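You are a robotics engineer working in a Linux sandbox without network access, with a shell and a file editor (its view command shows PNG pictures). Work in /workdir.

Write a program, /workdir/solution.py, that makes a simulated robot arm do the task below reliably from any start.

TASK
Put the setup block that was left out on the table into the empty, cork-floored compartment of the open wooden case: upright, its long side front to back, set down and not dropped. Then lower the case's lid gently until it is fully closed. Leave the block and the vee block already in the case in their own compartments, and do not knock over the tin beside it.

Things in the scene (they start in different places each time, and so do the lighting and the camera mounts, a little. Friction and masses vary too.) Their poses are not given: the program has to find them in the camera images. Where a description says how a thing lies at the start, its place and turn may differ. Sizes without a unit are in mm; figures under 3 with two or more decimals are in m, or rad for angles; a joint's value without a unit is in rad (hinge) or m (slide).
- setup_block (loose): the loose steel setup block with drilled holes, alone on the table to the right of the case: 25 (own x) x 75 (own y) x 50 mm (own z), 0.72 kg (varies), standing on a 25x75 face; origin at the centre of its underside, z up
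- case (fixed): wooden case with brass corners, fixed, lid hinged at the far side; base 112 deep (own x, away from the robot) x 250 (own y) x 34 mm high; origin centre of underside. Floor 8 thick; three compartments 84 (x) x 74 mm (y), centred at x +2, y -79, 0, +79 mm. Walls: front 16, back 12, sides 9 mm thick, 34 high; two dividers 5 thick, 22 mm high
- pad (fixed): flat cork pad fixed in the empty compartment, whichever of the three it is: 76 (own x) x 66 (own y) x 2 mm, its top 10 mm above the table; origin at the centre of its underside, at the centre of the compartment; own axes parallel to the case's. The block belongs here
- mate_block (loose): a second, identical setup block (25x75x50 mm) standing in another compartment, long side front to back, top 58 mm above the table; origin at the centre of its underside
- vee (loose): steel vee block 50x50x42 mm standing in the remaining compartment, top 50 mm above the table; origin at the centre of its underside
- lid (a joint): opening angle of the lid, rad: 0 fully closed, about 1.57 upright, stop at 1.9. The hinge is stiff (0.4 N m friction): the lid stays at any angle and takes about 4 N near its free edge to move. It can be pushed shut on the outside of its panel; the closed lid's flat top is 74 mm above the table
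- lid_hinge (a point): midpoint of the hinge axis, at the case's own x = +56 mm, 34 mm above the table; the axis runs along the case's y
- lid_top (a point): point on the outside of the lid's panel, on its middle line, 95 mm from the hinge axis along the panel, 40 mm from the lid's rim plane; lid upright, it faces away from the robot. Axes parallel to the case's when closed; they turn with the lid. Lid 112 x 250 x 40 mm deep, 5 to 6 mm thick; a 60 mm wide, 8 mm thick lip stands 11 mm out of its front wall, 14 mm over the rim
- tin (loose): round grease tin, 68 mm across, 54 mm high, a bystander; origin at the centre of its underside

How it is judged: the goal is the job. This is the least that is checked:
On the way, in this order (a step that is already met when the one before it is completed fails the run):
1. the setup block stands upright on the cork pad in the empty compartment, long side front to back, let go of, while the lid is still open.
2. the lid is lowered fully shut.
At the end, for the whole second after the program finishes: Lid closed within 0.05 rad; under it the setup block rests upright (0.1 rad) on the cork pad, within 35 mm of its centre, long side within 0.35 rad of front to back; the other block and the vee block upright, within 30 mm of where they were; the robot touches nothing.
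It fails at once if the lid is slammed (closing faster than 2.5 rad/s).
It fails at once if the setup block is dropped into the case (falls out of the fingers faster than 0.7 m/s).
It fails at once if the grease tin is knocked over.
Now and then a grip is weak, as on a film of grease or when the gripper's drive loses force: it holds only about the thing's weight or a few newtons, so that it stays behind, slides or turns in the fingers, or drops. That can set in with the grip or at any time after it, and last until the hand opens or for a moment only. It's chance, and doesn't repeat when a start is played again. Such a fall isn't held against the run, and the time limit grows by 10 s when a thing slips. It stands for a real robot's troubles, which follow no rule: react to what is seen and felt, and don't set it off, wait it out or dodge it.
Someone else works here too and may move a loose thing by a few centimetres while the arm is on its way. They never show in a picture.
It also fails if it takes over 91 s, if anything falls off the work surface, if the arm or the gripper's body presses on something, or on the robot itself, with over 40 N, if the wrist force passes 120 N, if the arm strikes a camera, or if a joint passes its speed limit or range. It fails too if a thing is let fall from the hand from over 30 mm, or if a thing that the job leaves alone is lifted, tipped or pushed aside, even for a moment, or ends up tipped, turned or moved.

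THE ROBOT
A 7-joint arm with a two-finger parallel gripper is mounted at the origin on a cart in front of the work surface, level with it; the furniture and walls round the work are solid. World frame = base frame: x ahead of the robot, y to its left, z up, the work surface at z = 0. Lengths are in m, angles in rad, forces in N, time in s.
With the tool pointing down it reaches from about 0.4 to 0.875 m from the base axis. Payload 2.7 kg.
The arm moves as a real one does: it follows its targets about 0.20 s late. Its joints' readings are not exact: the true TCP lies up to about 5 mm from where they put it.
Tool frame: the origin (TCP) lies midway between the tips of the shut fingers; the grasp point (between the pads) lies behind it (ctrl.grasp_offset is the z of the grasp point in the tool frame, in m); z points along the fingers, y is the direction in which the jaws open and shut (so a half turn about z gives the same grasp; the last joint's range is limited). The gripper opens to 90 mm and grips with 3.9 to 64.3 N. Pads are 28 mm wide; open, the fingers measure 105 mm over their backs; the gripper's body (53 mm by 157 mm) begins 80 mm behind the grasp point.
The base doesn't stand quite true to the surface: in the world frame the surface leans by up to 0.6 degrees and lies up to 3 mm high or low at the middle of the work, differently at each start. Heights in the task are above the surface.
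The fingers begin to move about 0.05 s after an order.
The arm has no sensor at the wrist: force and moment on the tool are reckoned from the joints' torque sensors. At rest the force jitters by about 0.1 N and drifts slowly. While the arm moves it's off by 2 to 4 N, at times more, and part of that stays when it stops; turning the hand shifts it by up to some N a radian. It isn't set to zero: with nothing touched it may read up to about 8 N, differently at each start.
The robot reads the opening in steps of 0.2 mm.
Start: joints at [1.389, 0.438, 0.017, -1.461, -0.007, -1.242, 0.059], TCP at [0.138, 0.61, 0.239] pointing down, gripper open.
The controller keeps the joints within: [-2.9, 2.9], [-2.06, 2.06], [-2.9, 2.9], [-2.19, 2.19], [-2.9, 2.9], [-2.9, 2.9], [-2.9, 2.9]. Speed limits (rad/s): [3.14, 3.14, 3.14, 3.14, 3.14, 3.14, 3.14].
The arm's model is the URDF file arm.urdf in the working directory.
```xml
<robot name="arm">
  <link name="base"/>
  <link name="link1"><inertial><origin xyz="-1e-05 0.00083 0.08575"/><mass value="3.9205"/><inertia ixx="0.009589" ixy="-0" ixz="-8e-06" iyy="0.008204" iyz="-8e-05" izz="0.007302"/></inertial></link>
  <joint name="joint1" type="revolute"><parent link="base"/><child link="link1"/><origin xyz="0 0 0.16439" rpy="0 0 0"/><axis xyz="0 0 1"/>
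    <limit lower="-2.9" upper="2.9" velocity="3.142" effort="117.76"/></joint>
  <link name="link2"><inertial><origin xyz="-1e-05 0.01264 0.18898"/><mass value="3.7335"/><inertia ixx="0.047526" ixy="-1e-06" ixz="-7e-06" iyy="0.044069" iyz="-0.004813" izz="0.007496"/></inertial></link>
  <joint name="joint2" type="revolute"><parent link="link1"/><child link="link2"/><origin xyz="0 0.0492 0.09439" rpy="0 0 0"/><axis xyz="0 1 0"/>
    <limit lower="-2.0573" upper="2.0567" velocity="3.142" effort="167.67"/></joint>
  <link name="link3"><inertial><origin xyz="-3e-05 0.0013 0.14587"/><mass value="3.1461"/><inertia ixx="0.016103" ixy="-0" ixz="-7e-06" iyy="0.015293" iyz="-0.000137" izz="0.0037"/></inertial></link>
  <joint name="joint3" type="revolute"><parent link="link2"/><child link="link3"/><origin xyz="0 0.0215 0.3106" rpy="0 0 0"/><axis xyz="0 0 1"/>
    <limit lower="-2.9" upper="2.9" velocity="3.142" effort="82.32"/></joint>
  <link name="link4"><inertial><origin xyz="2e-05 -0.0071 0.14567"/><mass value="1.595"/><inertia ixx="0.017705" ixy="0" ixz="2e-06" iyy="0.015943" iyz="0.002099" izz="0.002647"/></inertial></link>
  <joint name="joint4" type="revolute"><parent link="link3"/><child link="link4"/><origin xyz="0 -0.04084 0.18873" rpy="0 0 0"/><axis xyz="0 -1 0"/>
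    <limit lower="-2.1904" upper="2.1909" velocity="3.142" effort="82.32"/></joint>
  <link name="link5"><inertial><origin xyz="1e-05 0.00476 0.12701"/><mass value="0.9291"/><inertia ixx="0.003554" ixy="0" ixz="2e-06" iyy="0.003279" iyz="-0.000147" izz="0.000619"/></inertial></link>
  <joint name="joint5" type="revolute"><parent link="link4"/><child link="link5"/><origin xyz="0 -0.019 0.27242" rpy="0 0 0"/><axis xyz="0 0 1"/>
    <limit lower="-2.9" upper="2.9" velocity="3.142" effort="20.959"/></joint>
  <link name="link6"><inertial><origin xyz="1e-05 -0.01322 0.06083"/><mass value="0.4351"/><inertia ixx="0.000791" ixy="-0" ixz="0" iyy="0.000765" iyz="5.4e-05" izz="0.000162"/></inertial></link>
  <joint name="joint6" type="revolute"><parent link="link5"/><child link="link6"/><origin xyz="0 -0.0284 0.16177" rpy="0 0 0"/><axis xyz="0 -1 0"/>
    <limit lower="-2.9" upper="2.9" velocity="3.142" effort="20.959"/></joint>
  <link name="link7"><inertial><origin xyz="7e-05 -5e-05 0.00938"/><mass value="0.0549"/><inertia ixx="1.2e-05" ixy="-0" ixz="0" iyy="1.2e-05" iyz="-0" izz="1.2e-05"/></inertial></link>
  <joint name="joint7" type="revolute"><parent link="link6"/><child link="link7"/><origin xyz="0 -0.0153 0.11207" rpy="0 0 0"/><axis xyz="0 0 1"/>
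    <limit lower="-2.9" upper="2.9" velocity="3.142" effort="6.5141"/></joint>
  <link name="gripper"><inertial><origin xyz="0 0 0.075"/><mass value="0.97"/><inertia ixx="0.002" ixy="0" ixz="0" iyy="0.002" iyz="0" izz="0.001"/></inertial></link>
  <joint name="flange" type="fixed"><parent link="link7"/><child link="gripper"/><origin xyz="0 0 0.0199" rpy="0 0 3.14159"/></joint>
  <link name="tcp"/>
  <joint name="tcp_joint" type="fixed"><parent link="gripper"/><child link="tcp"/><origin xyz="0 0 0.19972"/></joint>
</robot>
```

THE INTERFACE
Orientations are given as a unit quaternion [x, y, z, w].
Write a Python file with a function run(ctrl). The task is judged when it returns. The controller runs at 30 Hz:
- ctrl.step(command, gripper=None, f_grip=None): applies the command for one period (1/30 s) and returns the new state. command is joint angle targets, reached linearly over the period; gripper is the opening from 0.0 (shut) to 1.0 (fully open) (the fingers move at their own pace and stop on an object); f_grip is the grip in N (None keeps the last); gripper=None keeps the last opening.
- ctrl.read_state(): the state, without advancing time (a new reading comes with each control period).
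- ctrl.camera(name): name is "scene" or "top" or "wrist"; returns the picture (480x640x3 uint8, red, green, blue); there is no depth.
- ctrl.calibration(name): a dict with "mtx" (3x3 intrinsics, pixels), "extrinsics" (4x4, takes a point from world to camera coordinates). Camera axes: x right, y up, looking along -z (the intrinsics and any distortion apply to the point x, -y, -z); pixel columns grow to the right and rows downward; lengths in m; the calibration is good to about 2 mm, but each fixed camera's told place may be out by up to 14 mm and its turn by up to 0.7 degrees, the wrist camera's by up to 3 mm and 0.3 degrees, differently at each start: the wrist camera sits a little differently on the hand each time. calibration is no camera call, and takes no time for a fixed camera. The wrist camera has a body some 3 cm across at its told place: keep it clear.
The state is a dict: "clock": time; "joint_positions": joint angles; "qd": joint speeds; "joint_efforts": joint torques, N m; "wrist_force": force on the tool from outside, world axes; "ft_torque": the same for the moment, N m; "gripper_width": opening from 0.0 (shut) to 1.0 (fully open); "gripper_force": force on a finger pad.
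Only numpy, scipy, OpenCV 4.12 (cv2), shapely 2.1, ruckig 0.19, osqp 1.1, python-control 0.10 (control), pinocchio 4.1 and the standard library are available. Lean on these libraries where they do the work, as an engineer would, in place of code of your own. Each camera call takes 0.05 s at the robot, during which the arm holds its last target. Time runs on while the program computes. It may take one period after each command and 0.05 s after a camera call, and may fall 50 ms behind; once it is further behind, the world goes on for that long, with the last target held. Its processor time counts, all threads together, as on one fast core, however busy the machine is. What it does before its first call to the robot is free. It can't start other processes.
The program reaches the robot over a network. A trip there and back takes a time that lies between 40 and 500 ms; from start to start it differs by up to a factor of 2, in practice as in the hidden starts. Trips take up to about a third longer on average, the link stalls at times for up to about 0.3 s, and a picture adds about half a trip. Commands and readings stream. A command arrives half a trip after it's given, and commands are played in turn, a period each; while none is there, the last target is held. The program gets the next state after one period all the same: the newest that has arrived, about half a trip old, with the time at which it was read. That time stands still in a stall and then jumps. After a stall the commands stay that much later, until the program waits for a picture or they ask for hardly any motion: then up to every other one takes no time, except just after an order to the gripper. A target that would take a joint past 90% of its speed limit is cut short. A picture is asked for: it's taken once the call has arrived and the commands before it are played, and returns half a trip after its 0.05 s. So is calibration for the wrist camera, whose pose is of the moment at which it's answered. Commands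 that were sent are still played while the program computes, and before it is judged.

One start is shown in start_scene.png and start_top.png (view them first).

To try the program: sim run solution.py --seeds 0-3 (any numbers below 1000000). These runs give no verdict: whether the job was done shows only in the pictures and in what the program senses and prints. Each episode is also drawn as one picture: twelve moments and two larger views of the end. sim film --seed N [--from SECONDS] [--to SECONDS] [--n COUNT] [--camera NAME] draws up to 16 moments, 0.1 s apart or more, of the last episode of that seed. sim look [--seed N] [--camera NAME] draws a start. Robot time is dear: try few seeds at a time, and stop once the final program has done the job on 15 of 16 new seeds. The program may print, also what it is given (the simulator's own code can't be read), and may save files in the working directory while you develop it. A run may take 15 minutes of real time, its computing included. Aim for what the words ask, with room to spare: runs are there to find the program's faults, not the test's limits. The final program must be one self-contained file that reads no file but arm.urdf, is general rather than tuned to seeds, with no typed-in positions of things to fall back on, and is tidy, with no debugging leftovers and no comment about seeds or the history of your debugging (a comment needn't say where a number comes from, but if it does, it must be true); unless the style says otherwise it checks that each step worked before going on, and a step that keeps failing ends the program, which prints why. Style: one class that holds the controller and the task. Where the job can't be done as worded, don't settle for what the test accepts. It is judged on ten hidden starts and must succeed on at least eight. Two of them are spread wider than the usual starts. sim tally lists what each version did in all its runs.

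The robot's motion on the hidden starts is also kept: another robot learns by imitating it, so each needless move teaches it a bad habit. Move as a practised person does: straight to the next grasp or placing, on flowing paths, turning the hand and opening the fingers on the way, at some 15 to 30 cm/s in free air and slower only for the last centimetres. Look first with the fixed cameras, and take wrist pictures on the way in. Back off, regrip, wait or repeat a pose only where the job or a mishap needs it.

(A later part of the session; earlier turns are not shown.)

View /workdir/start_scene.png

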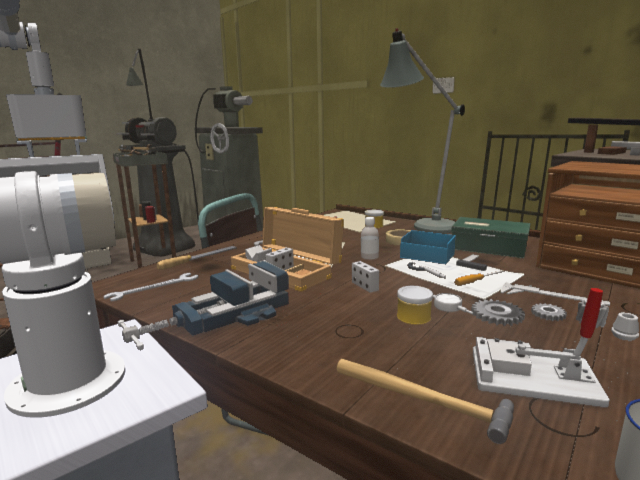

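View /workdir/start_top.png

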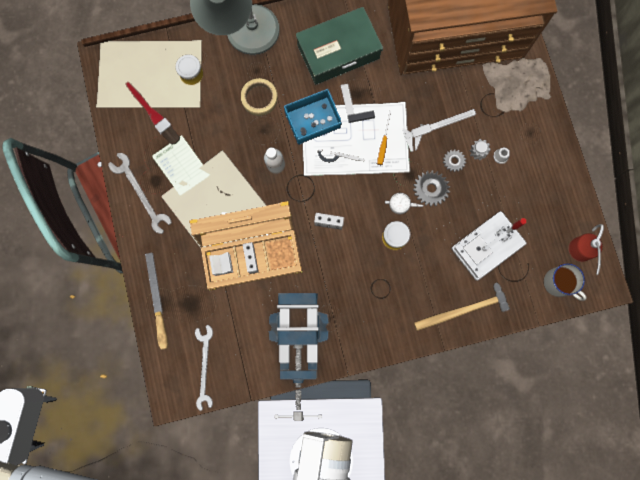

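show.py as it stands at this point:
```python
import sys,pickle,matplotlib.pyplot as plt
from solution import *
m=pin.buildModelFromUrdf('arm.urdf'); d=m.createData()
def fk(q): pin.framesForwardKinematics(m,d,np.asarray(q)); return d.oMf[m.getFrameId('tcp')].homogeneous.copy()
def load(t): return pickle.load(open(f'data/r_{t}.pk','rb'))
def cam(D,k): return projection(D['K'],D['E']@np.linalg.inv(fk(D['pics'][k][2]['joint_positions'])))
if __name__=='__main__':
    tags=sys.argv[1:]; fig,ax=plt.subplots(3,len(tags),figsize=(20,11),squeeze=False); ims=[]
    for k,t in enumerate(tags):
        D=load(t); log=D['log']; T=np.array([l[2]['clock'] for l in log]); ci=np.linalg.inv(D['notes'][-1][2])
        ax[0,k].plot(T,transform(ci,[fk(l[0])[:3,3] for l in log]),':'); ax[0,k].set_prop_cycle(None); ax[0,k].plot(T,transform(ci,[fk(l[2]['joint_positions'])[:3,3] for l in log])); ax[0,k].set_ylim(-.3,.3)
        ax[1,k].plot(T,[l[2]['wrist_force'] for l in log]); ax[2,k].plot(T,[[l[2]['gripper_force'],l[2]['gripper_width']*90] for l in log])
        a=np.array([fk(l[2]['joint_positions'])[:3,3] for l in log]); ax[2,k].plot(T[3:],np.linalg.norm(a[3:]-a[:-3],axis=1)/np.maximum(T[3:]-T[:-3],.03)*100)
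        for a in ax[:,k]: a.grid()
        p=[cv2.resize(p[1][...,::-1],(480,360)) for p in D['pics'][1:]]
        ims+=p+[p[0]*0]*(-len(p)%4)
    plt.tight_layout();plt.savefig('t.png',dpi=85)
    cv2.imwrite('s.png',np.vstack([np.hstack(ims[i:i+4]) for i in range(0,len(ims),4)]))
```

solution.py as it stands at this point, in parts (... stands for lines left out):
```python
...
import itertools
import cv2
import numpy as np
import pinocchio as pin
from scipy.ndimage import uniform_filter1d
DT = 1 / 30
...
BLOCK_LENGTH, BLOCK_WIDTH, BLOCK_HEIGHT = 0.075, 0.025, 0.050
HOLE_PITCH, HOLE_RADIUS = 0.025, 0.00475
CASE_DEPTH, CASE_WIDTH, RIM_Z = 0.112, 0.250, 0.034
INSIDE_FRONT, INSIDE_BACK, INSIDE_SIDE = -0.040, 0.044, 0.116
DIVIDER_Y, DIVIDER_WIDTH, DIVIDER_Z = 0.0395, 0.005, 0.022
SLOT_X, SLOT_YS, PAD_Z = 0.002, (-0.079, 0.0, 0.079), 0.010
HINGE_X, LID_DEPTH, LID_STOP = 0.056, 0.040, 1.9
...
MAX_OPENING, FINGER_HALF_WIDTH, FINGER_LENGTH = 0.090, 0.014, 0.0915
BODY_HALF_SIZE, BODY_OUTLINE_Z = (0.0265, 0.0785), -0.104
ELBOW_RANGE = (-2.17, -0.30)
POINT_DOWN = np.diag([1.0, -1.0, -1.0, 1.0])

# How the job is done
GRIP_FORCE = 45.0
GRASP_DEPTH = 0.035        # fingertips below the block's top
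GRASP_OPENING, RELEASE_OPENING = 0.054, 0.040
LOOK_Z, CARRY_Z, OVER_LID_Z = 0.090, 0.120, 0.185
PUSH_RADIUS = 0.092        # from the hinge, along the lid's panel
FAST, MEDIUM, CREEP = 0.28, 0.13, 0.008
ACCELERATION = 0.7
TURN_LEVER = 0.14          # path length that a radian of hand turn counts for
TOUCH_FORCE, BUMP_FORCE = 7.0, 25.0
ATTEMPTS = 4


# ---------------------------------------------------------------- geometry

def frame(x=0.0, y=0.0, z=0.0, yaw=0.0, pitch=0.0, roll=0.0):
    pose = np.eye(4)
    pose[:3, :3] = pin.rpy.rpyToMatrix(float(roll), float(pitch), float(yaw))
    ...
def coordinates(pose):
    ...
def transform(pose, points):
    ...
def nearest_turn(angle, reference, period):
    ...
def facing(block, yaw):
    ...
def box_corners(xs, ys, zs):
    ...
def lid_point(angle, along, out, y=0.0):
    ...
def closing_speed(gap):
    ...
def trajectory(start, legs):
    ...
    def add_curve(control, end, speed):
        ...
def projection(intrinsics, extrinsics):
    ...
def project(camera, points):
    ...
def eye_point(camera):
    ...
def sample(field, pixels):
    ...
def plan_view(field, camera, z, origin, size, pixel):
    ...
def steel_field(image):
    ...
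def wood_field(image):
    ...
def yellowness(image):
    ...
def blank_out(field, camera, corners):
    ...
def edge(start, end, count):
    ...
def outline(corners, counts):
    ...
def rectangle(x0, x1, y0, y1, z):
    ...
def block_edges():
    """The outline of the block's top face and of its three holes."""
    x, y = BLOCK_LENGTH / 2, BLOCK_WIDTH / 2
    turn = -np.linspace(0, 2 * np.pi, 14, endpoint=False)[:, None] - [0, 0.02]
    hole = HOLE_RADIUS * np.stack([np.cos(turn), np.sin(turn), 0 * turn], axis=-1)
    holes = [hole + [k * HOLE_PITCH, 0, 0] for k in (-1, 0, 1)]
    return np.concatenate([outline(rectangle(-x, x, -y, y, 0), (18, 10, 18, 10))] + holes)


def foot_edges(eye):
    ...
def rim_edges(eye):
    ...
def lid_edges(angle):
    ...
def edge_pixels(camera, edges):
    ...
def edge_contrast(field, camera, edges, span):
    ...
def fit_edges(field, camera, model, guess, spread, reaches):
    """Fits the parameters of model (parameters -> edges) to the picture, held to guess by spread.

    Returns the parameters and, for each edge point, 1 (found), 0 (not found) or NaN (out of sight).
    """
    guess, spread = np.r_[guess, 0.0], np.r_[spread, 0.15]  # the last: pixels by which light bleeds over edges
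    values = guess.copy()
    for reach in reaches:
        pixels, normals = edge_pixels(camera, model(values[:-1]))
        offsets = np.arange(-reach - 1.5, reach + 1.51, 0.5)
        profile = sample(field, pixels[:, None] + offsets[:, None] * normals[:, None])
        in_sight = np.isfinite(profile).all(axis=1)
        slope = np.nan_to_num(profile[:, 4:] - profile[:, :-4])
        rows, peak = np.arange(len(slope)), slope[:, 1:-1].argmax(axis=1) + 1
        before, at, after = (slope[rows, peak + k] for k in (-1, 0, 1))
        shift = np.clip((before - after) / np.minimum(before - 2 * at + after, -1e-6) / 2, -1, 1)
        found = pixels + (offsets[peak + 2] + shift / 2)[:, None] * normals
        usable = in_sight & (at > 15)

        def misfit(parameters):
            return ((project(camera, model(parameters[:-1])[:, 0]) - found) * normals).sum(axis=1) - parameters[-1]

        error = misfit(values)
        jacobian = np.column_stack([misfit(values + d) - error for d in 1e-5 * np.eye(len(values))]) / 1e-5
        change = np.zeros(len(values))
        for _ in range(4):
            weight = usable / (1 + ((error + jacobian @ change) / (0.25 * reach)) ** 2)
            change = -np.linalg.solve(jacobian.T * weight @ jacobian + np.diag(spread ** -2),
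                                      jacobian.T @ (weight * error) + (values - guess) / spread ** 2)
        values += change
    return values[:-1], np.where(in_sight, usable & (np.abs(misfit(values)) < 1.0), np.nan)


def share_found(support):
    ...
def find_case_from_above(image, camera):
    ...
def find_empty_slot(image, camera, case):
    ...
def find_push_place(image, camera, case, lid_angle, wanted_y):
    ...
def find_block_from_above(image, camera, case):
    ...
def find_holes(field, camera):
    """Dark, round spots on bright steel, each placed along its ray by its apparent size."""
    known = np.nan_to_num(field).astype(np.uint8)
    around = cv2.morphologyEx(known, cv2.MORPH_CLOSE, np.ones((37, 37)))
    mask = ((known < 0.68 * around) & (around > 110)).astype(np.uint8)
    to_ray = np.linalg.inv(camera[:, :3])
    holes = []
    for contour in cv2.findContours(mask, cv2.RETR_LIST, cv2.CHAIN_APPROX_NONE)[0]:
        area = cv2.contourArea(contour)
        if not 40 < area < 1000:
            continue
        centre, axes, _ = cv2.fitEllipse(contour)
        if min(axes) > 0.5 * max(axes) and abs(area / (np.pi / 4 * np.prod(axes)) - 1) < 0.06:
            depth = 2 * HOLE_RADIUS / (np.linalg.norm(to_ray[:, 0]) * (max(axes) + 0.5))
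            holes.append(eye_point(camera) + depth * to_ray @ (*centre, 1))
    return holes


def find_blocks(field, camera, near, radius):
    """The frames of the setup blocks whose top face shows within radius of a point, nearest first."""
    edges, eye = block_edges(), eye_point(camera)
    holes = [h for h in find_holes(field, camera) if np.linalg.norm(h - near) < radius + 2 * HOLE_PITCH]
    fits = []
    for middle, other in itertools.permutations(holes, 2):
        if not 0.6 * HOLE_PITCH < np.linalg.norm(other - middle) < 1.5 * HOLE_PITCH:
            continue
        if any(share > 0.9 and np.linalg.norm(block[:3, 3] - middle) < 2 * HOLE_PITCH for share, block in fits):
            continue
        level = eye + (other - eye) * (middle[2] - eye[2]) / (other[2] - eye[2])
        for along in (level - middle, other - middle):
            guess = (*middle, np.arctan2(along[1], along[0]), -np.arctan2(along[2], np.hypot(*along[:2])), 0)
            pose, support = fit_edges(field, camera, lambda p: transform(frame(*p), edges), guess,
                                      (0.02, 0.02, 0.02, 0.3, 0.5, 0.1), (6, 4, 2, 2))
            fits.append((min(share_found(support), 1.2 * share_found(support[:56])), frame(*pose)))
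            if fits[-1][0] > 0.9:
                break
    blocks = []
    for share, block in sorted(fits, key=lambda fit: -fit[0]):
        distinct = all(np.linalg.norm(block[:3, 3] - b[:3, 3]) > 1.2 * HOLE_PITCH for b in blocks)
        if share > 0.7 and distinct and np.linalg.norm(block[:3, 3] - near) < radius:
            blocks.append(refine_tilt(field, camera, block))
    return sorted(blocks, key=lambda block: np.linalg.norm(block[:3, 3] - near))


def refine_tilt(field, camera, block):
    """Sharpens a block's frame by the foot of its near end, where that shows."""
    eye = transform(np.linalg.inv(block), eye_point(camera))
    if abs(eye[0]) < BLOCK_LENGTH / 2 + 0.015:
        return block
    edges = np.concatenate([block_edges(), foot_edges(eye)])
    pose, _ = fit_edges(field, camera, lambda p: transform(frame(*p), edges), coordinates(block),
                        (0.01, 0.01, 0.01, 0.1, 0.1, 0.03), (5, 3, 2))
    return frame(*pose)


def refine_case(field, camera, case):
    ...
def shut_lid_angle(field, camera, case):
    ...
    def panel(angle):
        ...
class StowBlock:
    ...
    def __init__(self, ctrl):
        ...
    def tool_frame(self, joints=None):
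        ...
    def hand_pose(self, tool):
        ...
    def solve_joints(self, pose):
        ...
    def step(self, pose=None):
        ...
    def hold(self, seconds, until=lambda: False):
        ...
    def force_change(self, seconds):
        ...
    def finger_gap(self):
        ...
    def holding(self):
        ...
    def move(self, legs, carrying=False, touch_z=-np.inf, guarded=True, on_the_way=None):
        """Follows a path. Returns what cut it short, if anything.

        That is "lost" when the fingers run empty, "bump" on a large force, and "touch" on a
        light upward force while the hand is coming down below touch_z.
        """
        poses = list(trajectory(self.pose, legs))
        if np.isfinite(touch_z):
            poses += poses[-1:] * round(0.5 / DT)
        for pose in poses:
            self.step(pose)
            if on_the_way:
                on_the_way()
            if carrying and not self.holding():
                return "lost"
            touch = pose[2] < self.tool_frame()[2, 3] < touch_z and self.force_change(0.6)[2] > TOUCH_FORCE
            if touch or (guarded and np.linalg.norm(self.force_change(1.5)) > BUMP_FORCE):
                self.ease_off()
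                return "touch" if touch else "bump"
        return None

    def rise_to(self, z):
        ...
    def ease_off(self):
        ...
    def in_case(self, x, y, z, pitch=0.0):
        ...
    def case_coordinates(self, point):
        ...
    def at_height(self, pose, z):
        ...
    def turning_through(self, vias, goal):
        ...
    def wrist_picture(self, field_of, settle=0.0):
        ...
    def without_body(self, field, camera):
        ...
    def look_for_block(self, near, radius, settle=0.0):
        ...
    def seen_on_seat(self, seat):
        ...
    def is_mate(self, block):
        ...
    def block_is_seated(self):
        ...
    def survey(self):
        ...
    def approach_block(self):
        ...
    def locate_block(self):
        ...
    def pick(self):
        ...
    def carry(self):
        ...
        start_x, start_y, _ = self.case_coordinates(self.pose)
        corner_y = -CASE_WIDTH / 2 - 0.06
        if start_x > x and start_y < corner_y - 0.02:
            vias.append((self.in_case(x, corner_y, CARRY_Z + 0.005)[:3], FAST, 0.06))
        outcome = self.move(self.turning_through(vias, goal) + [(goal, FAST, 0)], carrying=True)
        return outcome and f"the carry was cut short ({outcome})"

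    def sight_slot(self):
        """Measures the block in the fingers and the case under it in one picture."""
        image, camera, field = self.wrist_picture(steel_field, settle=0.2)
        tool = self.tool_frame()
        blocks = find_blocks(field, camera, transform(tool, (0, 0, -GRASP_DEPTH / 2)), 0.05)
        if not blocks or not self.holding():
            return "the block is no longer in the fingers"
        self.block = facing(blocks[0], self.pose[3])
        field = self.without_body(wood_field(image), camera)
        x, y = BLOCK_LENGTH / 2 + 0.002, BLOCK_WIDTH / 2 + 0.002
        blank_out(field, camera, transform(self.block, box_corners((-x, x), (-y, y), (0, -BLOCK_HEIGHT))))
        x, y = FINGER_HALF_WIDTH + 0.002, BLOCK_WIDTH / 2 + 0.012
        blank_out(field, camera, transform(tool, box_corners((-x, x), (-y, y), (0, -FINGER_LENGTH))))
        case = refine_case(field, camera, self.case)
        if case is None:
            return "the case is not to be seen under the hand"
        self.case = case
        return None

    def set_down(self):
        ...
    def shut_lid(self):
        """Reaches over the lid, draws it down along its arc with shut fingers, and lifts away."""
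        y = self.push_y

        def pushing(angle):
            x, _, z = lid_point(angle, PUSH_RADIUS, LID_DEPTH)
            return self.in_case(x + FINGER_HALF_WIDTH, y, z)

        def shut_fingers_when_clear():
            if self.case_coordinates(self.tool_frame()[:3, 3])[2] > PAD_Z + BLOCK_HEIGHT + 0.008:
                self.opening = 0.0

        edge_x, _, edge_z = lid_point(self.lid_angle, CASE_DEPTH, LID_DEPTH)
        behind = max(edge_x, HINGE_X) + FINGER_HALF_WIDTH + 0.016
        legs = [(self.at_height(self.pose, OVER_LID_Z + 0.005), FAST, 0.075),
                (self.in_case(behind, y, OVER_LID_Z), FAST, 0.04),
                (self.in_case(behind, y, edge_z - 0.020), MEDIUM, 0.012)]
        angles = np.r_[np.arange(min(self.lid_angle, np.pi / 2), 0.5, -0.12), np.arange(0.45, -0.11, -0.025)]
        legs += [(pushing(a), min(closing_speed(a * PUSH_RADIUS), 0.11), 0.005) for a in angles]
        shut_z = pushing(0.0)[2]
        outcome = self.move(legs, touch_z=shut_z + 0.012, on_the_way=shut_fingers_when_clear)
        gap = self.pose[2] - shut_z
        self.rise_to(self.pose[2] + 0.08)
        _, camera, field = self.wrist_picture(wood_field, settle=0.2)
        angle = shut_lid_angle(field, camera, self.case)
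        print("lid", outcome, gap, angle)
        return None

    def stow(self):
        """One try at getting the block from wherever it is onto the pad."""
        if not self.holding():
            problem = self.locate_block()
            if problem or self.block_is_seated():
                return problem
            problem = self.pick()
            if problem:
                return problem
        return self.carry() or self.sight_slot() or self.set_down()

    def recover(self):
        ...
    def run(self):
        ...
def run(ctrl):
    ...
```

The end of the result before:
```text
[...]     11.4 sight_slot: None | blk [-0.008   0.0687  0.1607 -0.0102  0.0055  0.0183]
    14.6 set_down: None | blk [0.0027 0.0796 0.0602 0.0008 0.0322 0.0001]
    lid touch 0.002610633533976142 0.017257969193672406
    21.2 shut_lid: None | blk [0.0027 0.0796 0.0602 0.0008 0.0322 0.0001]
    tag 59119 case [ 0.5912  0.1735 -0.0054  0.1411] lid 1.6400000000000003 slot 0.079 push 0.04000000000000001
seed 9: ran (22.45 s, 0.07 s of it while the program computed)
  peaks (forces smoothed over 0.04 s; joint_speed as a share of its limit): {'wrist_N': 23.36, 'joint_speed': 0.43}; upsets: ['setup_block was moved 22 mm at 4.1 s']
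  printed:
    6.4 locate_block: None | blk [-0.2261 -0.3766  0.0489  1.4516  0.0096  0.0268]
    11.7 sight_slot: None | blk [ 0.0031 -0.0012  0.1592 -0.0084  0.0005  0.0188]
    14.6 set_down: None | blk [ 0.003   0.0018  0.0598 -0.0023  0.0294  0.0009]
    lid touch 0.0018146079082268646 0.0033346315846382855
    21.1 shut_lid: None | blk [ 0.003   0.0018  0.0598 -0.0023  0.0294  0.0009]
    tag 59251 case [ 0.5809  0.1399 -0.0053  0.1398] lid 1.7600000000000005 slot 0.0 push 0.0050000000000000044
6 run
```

```bash
cd /workdir; python show.py 55913 51636 59251; sim film --seed 7 --from 12.5 --to 19.5 --n 16
```

View /workdir/t.png

View /workdir/s.png

```text
picture: /workdir/pics/part_0_7.png
```

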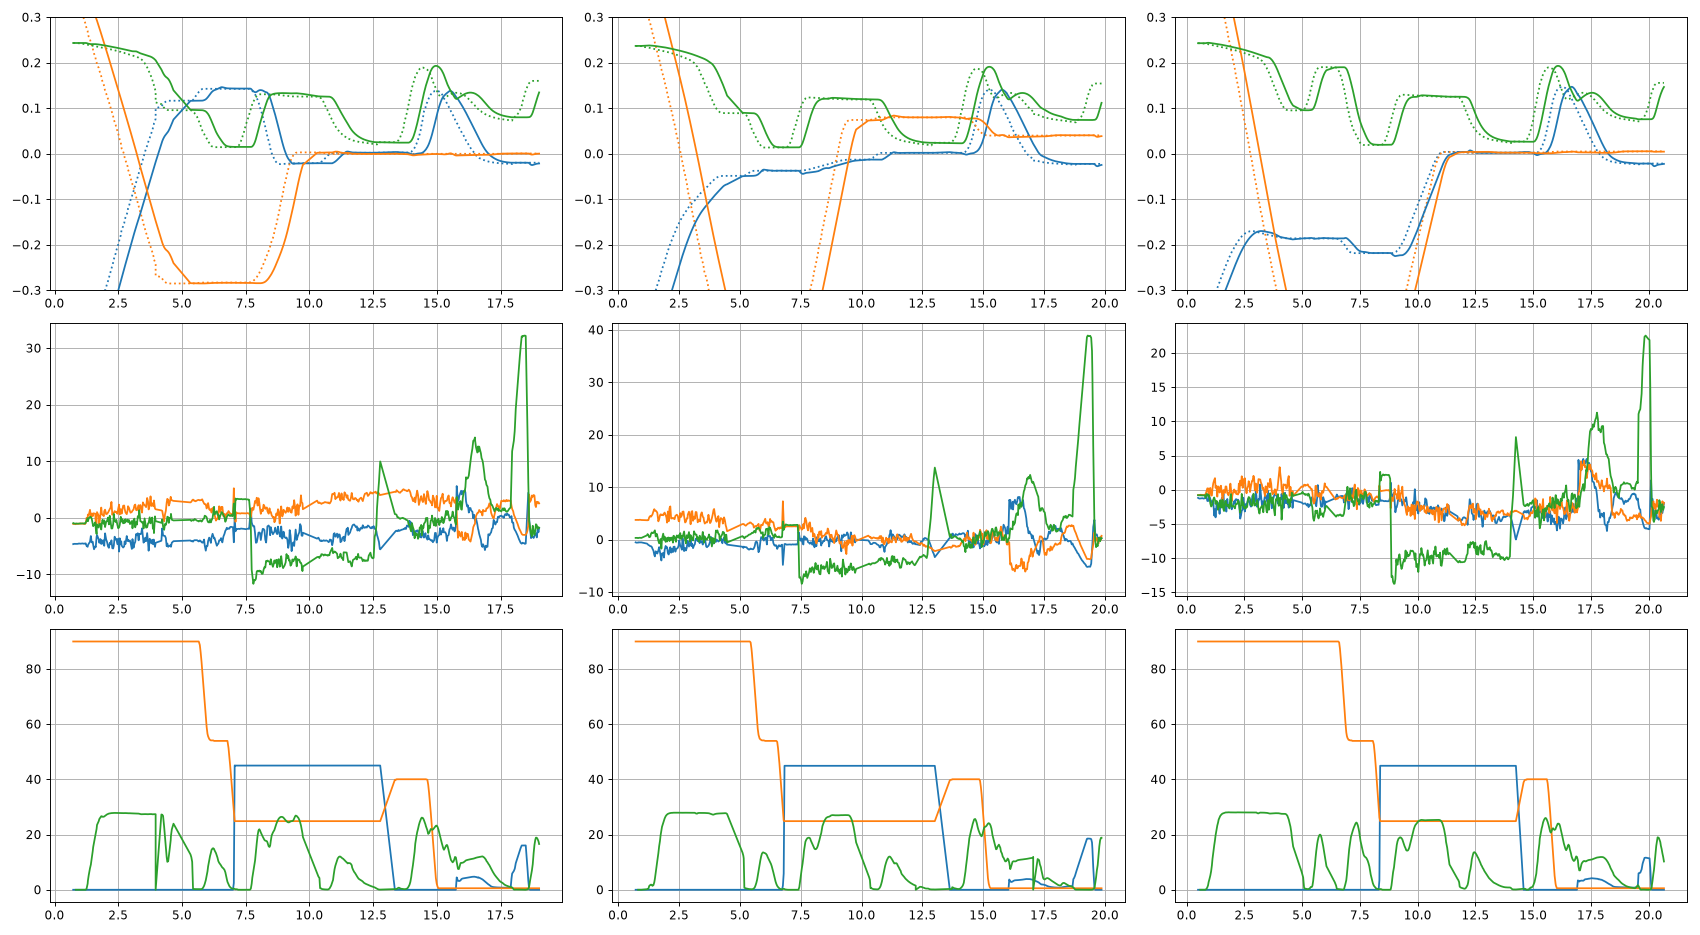

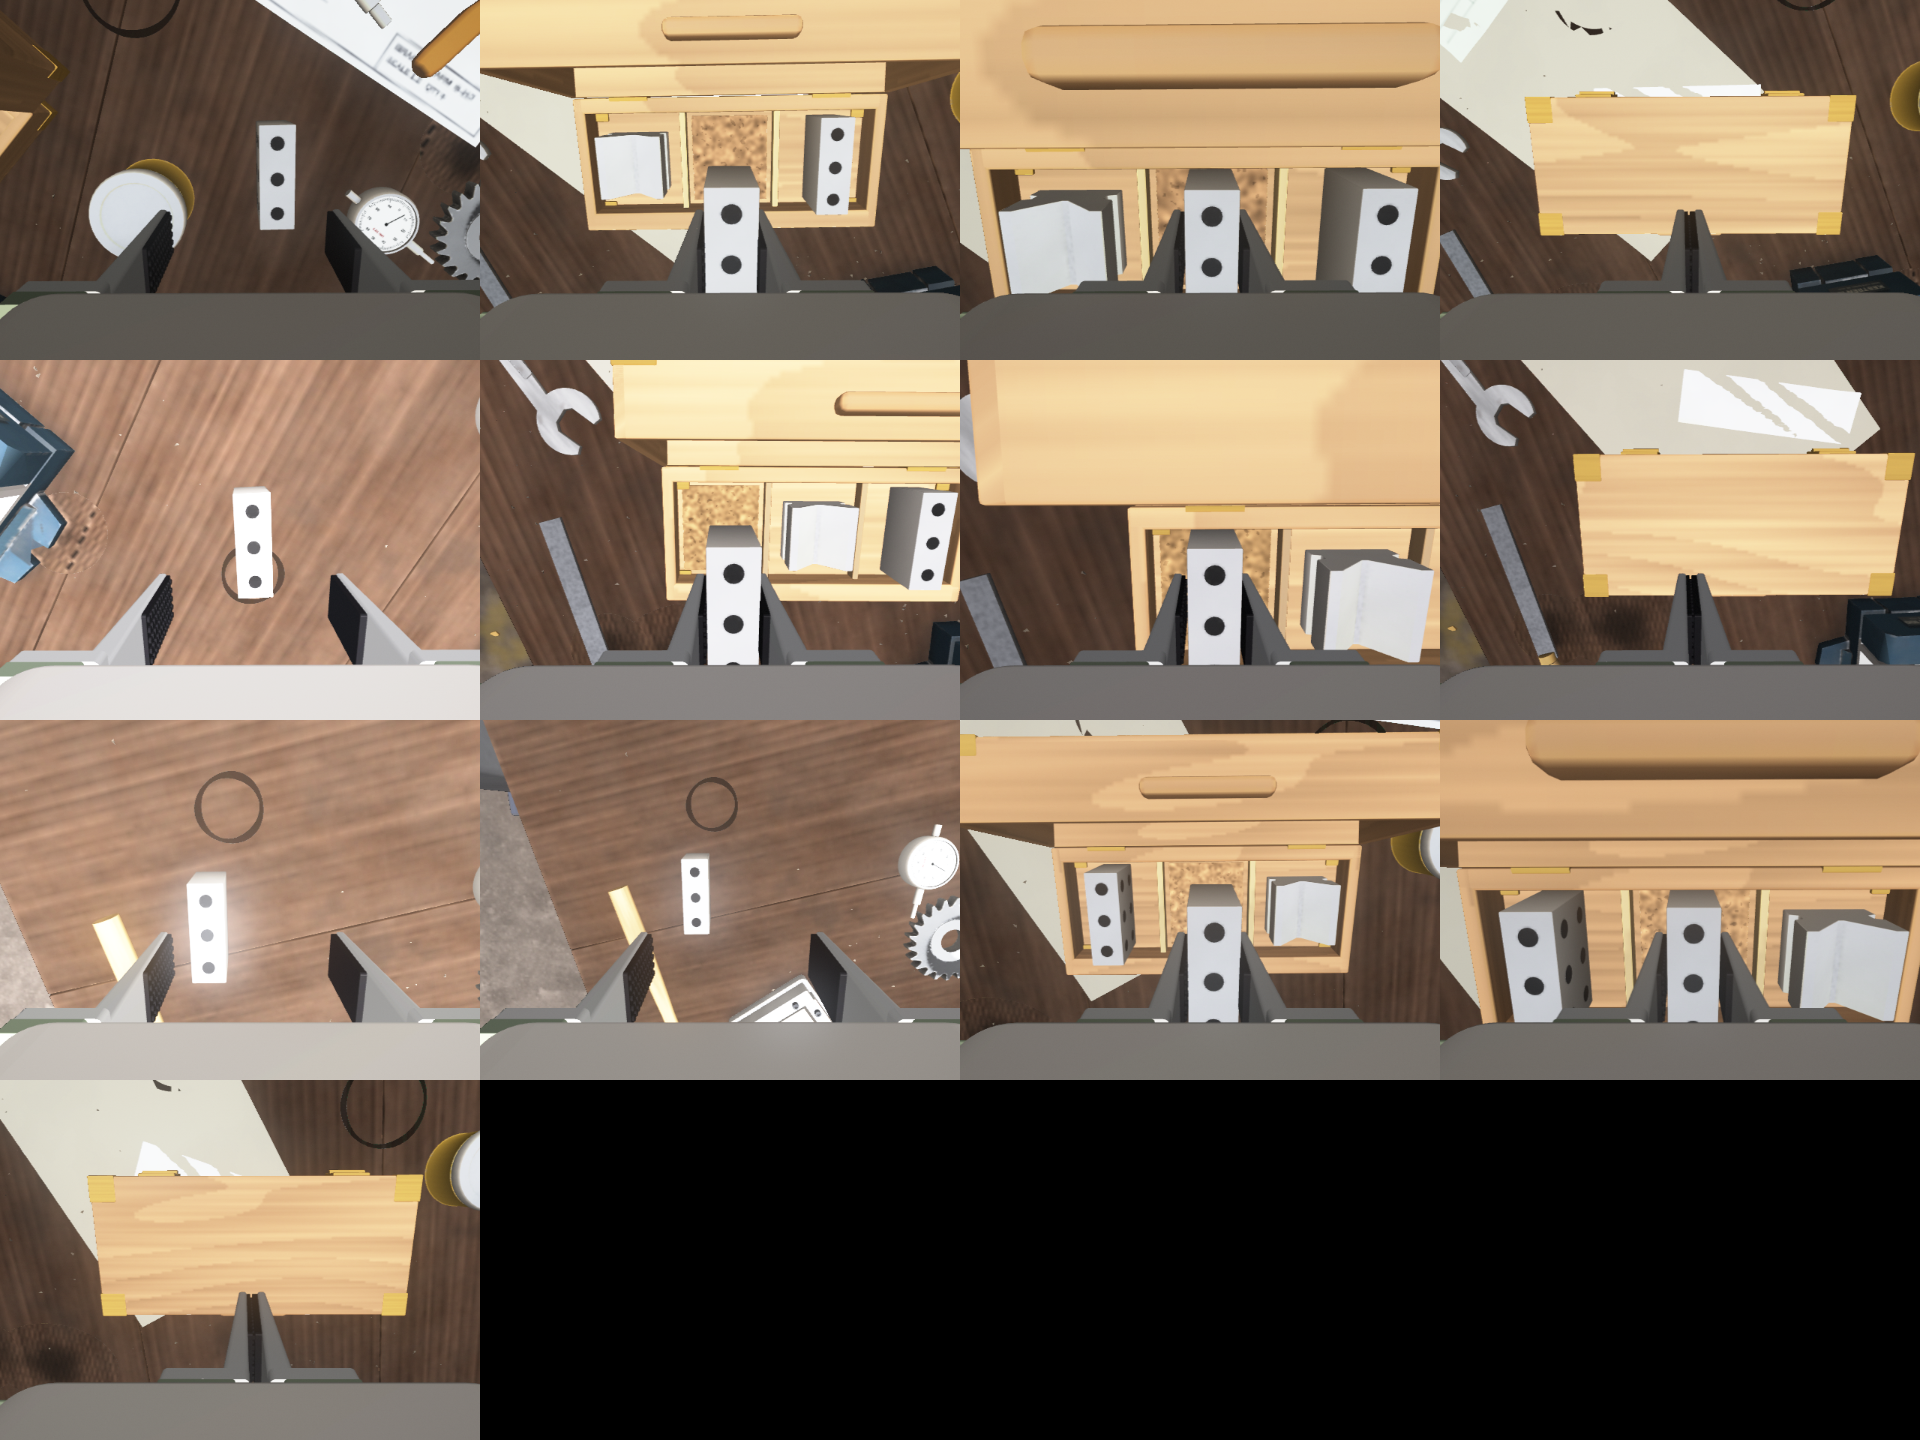

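```bash
cd /workdir; cat > ed.py <<'E'
s=open('solution.py').read()
def R(a,b):
    global s
    assert s.count(a)==1,(a,s.count(a)); s=s.replace(a,b)
def between(a,b,new):
    global s
    i=s.index(a); j=s.index(b,i); s=s[:i]+new+s[j:]
def save(): open('solution.py','w').write(s)
E
python - <<'E'
exec(open('ed.py').read())
between("    mask = ((known < 0.68","def find_blocks",'''    to_ray = np.linalg.inv(camera[:, :3])
    holes = {}
    for darkness in (0.6, 0.75, 0.88):  # glare makes the holes pale
        mask = ((known < darkness * around) & (around > 110)).astype(np.uint8)
        for contour in cv2.findContours(mask, cv2.RETR_LIST, cv2.CHAIN_APPROX_NONE)[0]:
            area = cv2.contourArea(contour)
            if not 40 < area < 1000:
                continue
            centre, axes, _ = cv2.fitEllipse(contour)
            is_round = min(axes) > 0.5 * max(axes) and abs(area / (np.pi / 4 * np.prod(axes)) - 1) < 0.06
            if is_round and all(np.hypot(*np.subtract(centre, other)) > 4 for other in holes):
                depth = 2 * HOLE_RADIUS / (np.linalg.norm(to_ray[:, 0]) * (max(axes) + 1.0))
                holes[centre] = eye_point(camera) + depth * to_ray @ (*centre, 1)
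    return list(holes.values())


''')
R("closing_speed(a * PUSH_RADIUS)","closing_speed(a * PUSH_RADIUS - 0.002)")
R("0.28, 0.13, 0.008","0.28, 0.13, 0.007")
R("TOUCH_FORCE, BUMP_FORCE = 7.0","TOUCH_FORCE, BUMP_FORCE = 6.0")
R("self.force_change(0.6)","self.force_change(0.8)")
save()
E
cat > drop.txt <<'E'
st={'n':0,'done':False}
def hook(k):
    if st['done']: return k
    if 'at' not in st and r.case is not None: st['at']=WHEN[int(abs(r.slot_y*1e3+r.case[0,3]*1e5))%len(WHEN)]; print('drop at',st['at'])
    if r.now in ('carry','sight_slot','set_down'): st['n']+=1
    if st['n']>st['at']:
        if k['gripper']>0.1: st['done']=True
        else: k['f_grip']=3.9
    return k
tap.hook=hook
WHEN=[25,45,65]
E
python mkdev.py drop.txt; sim run dev.py --seeds 9-11 | grep -v "survey\|approach_b\|pick: None\|drawn"
```

```text
seed 9: ran (26.87 s, 0.06 s of it while the program computed)
  peaks (forces smoothed over 0.04 s; joint_speed as a share of its limit): {'wrist_N': 25.33, 'joint_speed': 0.48}; upsets: ['setup_block was moved 22 mm at 4.1 s']
  printed:
    drop at 45
    4.9 locate_block: None | blk [-0.2232 -0.3744  0.0592  1.4302 -0.1202  0.036 ]
    8.7 carry: the carry was cut short (lost) | blk [-0.2232 -0.3744  0.0592  1.4302 -0.1202  0.036 ]
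    9.6 recover: None | blk [-0.1041 -0.1564  0.05   -0.1304  0.      0.    ]
    11.4 locate_block: None | blk [-0.1601 -0.1541  0.0468  0.5637  0.0142  0.0051]
    15.3 carry: None | blk [-0.1601 -0.1541  0.0468  0.5637  0.0142  0.0051]
    15.8 sight_slot: None | blk [ 0.0043 -0.0003  0.1605 -0.0084  0.0104  0.0196]
    18.8 set_down: None | blk [ 0.003   0.0019  0.0599 -0.0014  0.03    0.0011]
    lid touch 0.0019302964595691585 0.00788450000676564
    25.5 shut_lid: None | blk [ 0.003   0.0019  0.0599 -0.0014  0.03    0.0011]
    tag 59251 case [ 0.5803  0.14   -0.0054  0.14  ] lid 1.7600000000000005 slot 0.0 push 0.0050000000000000044
seed 10: ran (17.76 s, 0.1 s of it while the program computed)
  peaks (forces smoothed over 0.04 s; joint_speed as a share of its limit): {'wrist_N': 27.0, 'joint_speed': 0.33}
  printed:
    drop at 65
    5.0 locate_block: None | blk [-0.0127 -0.3043  0.0437  0.7875  0.0064  0.0168]
    9.1 carry: None | blk [-0.0127 -0.3043  0.0437  0.7875  0.0064  0.0168]
    9.6 sight_slot: None | blk [-0.005   0.0867  0.1201 -0.0047  0.6073  0.0235]
    9.8 set_down: the block slid out of the fingers over the compartment | blk [-0.005   0.0867  0.1201 -0.0047  0.6073  0.0235]
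    10.0 recover: None | blk [-0.0117  0.0849  0.0543  0.1684 -0.      0.    ]
    10.4 locate_block: None | blk [-0.0018  0.0882  0.0598  0.0792  0.0091 -0.0066]
    lid touch 0.004032900906259421 0.0035101642835704164
    16.4 shut_lid: None | blk [-0.0018  0.0882  0.0598  0.0792  0.0091 -0.0066]
    tag 56257 case [ 0.566   0.0365 -0.0043 -0.1684] lid 1.6800000000000004 slot 0.079 push 0.03
seed 11: stopped at 17.89 s: the arm or the gripper's body pressed on something with over 40 N (gripper body/arm wrist3 on lid_c1) (17.89 s, 0.16 s of it while the program computed)
  peaks (forces smoothed over 0.04 s; joint_speed as a share of its limit): {'wrist_N': 44.08, 'joint_speed': 0.5}
  printed:
    drop at 25
    5.1 locate_block: None | blk [ 0.0776 -0.3902  0.0418  1.54    0.0051  0.0262]
    9.4 carry: None | blk [ 0.0776 -0.3902  0.0418  1.54    0.0051  0.0262]
    9.9 sight_slot: None | blk [-0.0218 -0.0859  0.1526  0.0013  0.3791  0.0708]
    12.1 set_down: the block did not come down on the pad | blk [ 0.005  -0.0759  0.0632  0.0334  0.2264 -0.0018]
    12.1 recover: None | blk [ 0.005  -0.0759  0.0632  0.0334  0.2264 -0.0018]
    13.3 carry: None | blk [ 0.005  -0.0759  0.0632  0.0334  0.2264 -0.0018]
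    13.9 sight_slot: None | blk [-0.0065 -0.0766  0.1321  0.0014  0.4178  0.062 ]
    15.1 set_down: the block slid out of the fingers over the compartment | blk [-0.0065 -0.0766  0.1321  0.0014  0.4178  0.062 ]
    16.2 recover: None | blk [ 0.0061 -0.0844  0.0591  0.2357 -0.      0.    ]
    16.7 locate_block: None | blk [-0.0092 -0.0886  0.073   0.0708  0.6443  0.0401]
    tag 55783 case [ 0.5768  0.1467 -0.0091 -0.2357] lid 1.6300000000000003 slot -0.079 push -0.039999999999999994
3 run
```

```bash
cd /workdir; python show.py 59251 56257 55783
```

View /workdir/s.png

```text
Traceback (most recent call last):
  File "/workdir/show.py", line 10, in <module>
    D=load(t); log=D['log']; T=np.array([l[2]['clock'] for l in log]); ci=np.linalg.inv(D['notes'][-1][2])
  File "/workdir/show.py", line 5, in load
    def load(t): return pickle.load(open(f'data/r_{t}.pk','rb'))
                                    ~~~~^^^^^^^^^^^^^^^^^^^^^^^
FileNotFoundError: [Errno 2] No such file or directory: 'data/r_55783.pk'
```

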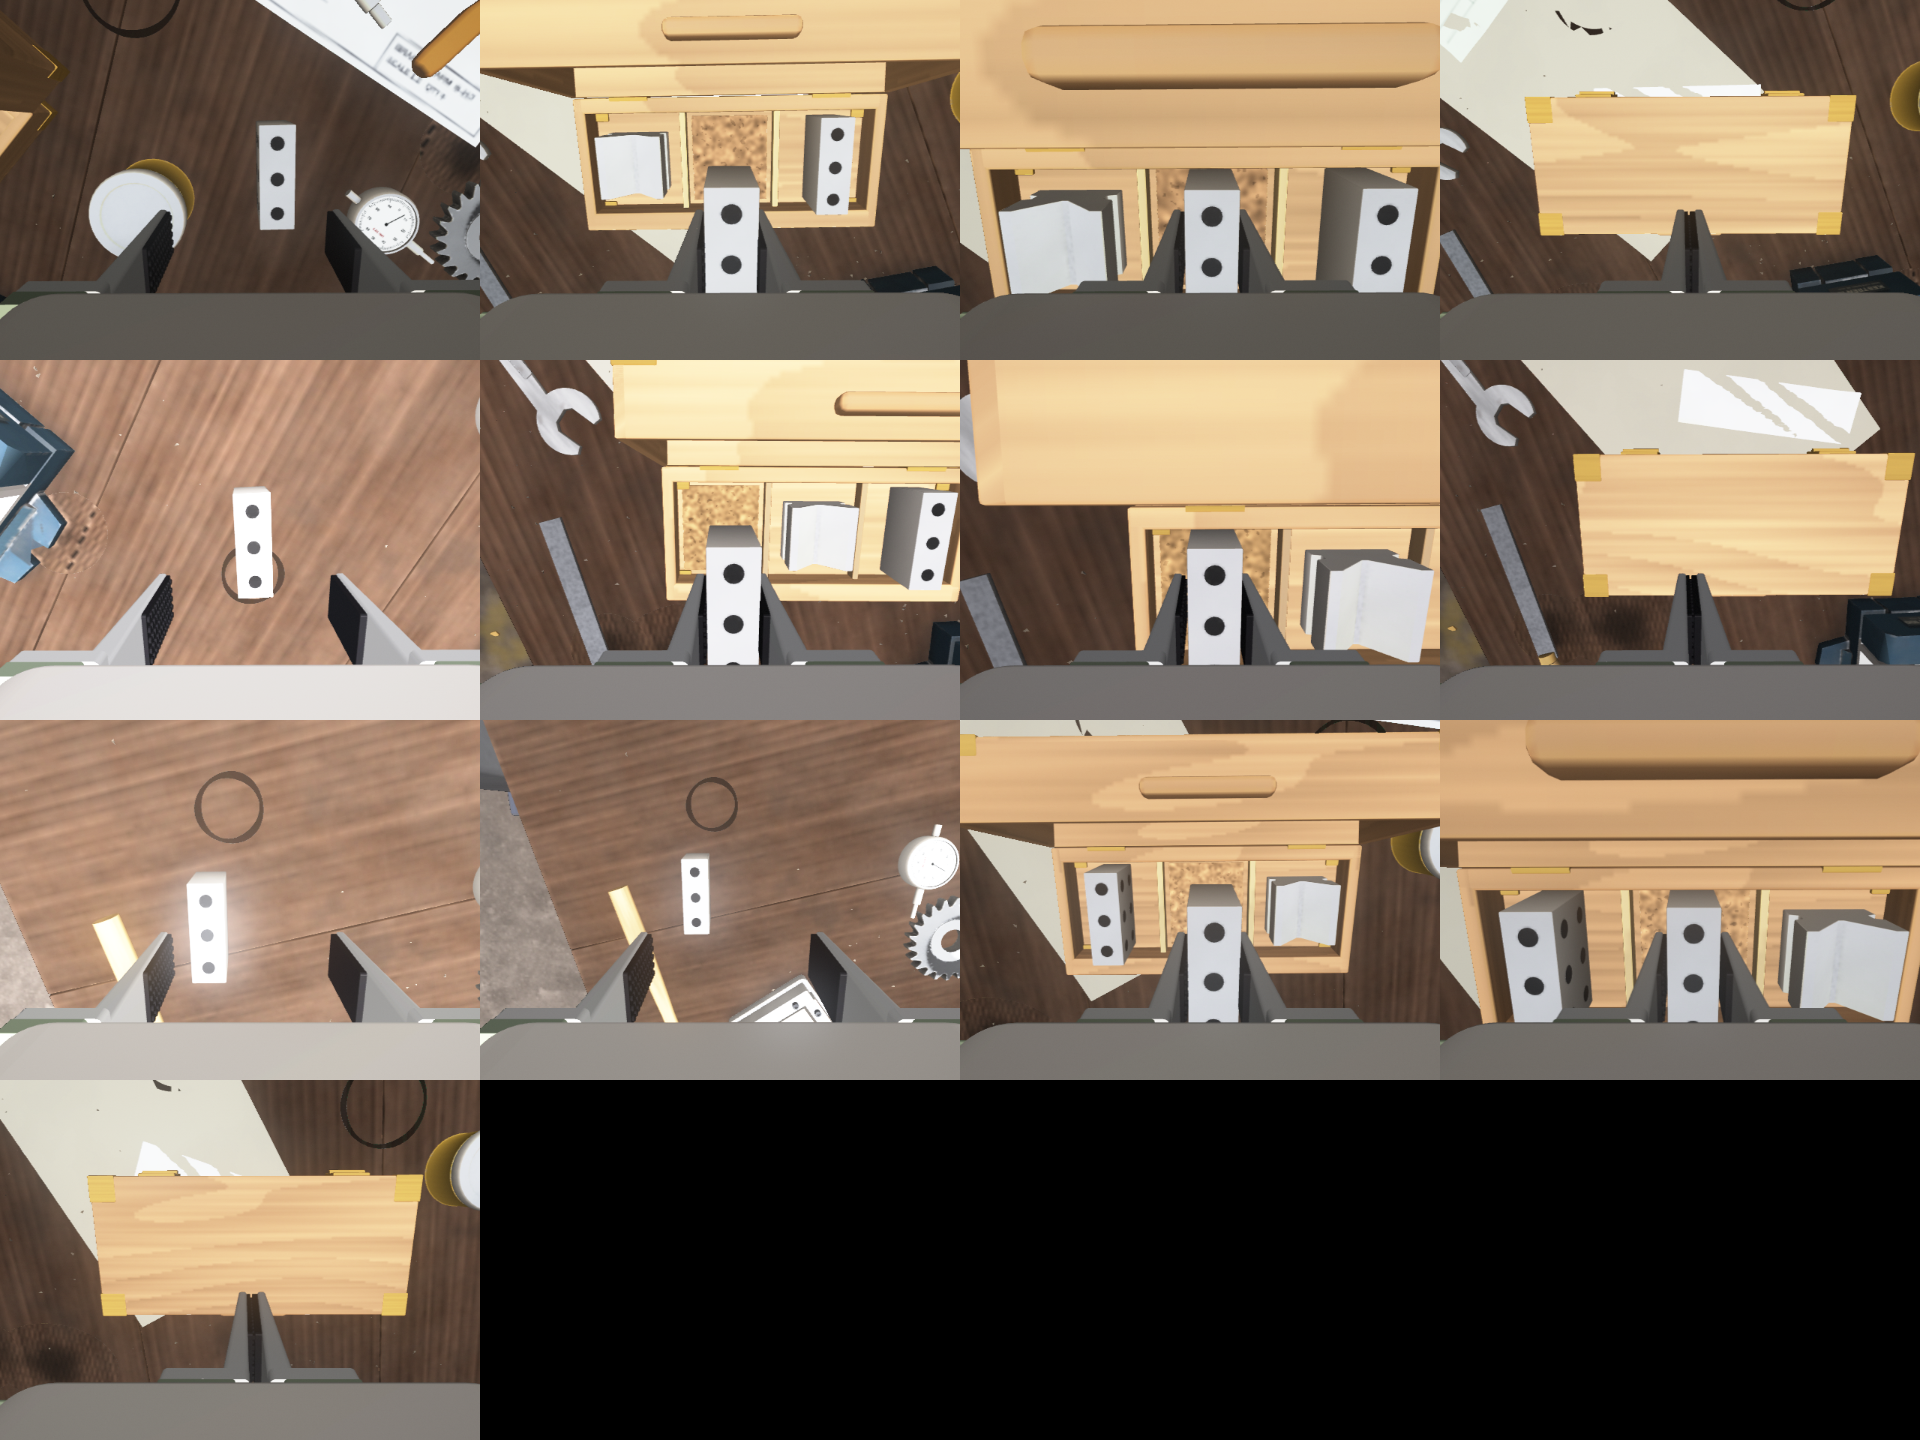

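```bash
cd /workdir; python - <<'E'
exec(open('ed.py').read())
between("def find_blocks","def refine_tilt",'''def poses_on_holes(eye, middle, other):
    """Block poses, over a range of tilts, that put the middle hole and its neighbour on two rays."""
    rays = np.column_stack([eye - middle, other - eye])
    level = np.cross(np.cross(*rays.T), (0, 0, 1))
    level *= np.sign(level @ (rays[:, 1] / -rays[2, 1] + rays[:, 0] / rays[2, 0])) / np.linalg.norm(level)
    rising = np.cross(np.cross(*rays.T), level)
    rising /= np.linalg.norm(rising)
    poses = []
    for tilt in np.linspace(-0.96, 0.96, 33):
        along = np.cos(tilt) * level + np.sin(tilt) * rising
        reach = np.linalg.lstsq(rays, HOLE_PITCH * along, rcond=None)[0][0]
        poses.append((*(eye - reach * rays[:, 0]), np.arctan2(along[1], along[0]), -np.arcsin(along[2]), 0.0))
    return poses


def fit_block(field, camera, guess, spread, reaches):
    """The block's frame, and the share of its top face's edges that the picture bears out."""
    edges = block_edges()
    pose, support = fit_edges(field, camera, lambda p: transform(frame(*p), edges), guess, spread, reaches)
    return frame(*pose), min(share_found(support), 1.2 * share_found(support[:-3 * HOLE_POINTS]))


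def find_blocks(field, camera, near, radius):
    """The frames of the setup blocks whose top face shows within radius of a point, nearest first."""
    edges, eye = block_edges(), eye_point(camera)
    holes = [h for h in find_holes(field, camera) if np.linalg.norm(h - near) < radius + 2 * HOLE_PITCH]
    guesses = []
    for middle, other in itertools.permutations(holes, 2):
        apart = np.linalg.norm(np.cross(other - middle, middle - eye)) / np.linalg.norm(middle - eye)
        if 0.4 * HOLE_PITCH < apart < 1.3 * HOLE_PITCH:
            poses = poses_on_holes(eye, middle, other)
            contrast = edge_contrast(field, camera, np.array([transform(frame(*p), edges) for p in poses]), 1.0)
            guesses.append((contrast.max(), poses[contrast.argmax()]))
    blocks = []
    for _, guess in sorted(guesses, reverse=True)[:10]:
        if all(np.linalg.norm(guess[:3] - b[:3, 3]) > 1.3 * HOLE_PITCH for b in blocks):
            block, share = fit_block(field, camera, guess, (0.01, 0.01, 0.01, 0.1, 0.1, 0.1), (3, 2, 2))
            if share > 0.7:
                blocks.append(refine_tilt(field, camera, block))
    blocks.sort(key=lambda block: np.linalg.norm(block[:3, 3] - near))
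    return [block for block in blocks if np.linalg.norm(block[:3, 3] - near) < radius]


''')
R("np.linspace(0, 2 * np.pi, 14,","np.linspace(0, 2 * np.pi, HOLE_POINTS,")
R("ATTEMPTS = 4\n","ATTEMPTS = 5\nHOLE_POINTS = 14           # edge points round each hole\n")
R("np.r_[spread, 0.15]","np.r_[spread, 0.3]")
R("(0.01, 0.01, 0.01, 0.1, 0.1, 0.03), (5, 3, 2))","(0.01, 0.01, 0.01, 0.1, 0.1, 0.03), (4, 2, 2))")
R("(max(axes) + 1.0)","(max(axes) + 0.7)")
save()
E
cat > t9.py <<'E'
from show import *
import glob,time
np.set_printoptions(precision=4,suppress=True,linewidth=200)
for fn in sorted(glob.glob('data/r_*.pk')):
    D=pickle.load(open(fn,'rb'))
    for k in range(1,len(D['pics'])-1):
        c=cam(D,k); T=fk(D['pics'][k][2]['joint_positions']); f=steel_field(D['pics'][k][1])
        blank_out(f,c,transform(T,box_corners((-.0265,.0265),(-.0785,.0785),(-.104,-.134))))
        t=time.process_time(); bs=find_blocks(f,c,transform(T,(0,0,0)),.25); t=time.process_time()-t
        print(fn[7:12],k,round(T[2,3],3),round(t,3),[coordinates(facing(b,np.arctan2(T[1,0],T[0,0])))[[2,4,5]] for b in bs])
E
OMP_NUM_THREADS=1 python t9.py
```

```text
51636 1 0.091 0.052 [array([0.048 , 0.0163, 0.0194])]
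51636 2 0.12 0.059 [array([0.1568, 0.011 , 0.0268]), array([0.0583, 0.0107, 0.0045])]
51636 3 0.024 0.027 [array([0.0607, 0.0228, 0.0149])]
52899 1 0.091 0.043 [array([ 0.0392, -0.0038, -0.0033])]
52899 2 0.12 0.06 [array([ 0.1566, -0.0058,  0.0121]), array([0.0534, 0.0041, 0.0157])]
52899 3 0.019 0.068 [array([0.0561, 0.0172, 0.0142]), array([0.054 , 0.0057, 0.023 ])]
54201 1 0.091 0.028 [array([ 0.0427, -0.0032,  0.0019])]
54201 2 0.12 0.064 [array([ 0.1557, -0.0003,  0.027 ]), array([ 0.0529, -0.0054,  0.003 ])]
54201 3 0.019 0.037 [array([0.0546, 0.0138, 0.0198])]
54393 1 0.091 0.042 [array([ 0.0429, -0.0027,  0.0066])]
54393 2 0.12 0.059 [array([0.1547, 0.0095, 0.0239]), array([ 0.0535,  0.003 , -0.0101])]
54393 3 0.022 0.029 [array([0.0561, 0.0206, 0.0125])]
54845 1 0.091 0.041 [array([0.0452, 0.0018, 0.0162])]
54845 2 0.121 0.055 [array([ 0.1564, -0.0001,  0.0216]), array([0.0526, 0.0136, 0.01  ])]
54845 3 0.02 0.049 [array([ 0.0555,  0.0167, -0.0062]), array([0.0544, 0.0076, 0.0275])]
55913 1 0.091 0.036 [array([0.0435, 0.0158, 0.0244])]
55913 2 0.121 0.082 [array([0.1572, 0.0133, 0.0124]), array([0.0521, 0.0117, 0.002 ])]
55913 3 0.019 0.061 [array([ 0.0562,  0.0041, -0.0013]), array([0.0548, 0.0086, 0.0157])]
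56257 1 0.091 0.074 [array([0.0425, 0.0042, 0.0212])]
56257 2 0.121 0.069 [array([0.1151, 0.6101, 0.0115]), array([0.0522, 0.0119, 0.0036])]
56257 3 0.121 0.088 [array([ 0.0557,  0.0104, -0.0084]), array([ 0.0533,  0.0104, -0.0032])]
56362 1 0.091 0.04 [array([0.0466, 0.0065, 0.0093])]
56362 2 0.12 0.064 [array([0.1557, 0.0149, 0.0357]), array([0.0571, 0.0039, 0.0295])]
59119 1 0.091 0.042 [array([ 0.0457, -0.0121,  0.0301])]
59119 2 0.12 0.055 [array([0.1552, 0.0068, 0.0206]), array([0.0528, 0.0094, 0.0025])]
59119 3 0.02 0.042 [array([0.055 , 0.0352, 0.0024])]
59251 1 0.091 0.047 [array([0.0461, 0.0065, 0.0266])]
59251 2 0.12 0.014 []
59251 3 0.184 0.045 [array([0.0471, 0.0144, 0.0013])]
59251 4 0.12 0.089 [array([0.155 , 0.0113, 0.0206]), array([ 0.0526,  0.0082, -0.0165])]
59251 5 0.02 0.058 [array([0.0547, 0.0271, 0.001 ]), array([ 0.0533,  0.0059, -0.0256])]
60231 1 0.091 0.04 [array([ 0.0445, -0.0003,  0.0084])]
60231 2 0.12 0.094 [array([ 0.1562, -0.0008,  0.0169]), array([0.0568, 0.0023, 0.0013])]
60231 3 0.021 0.028 [array([0.0579, 0.0326, 0.0037])]
```

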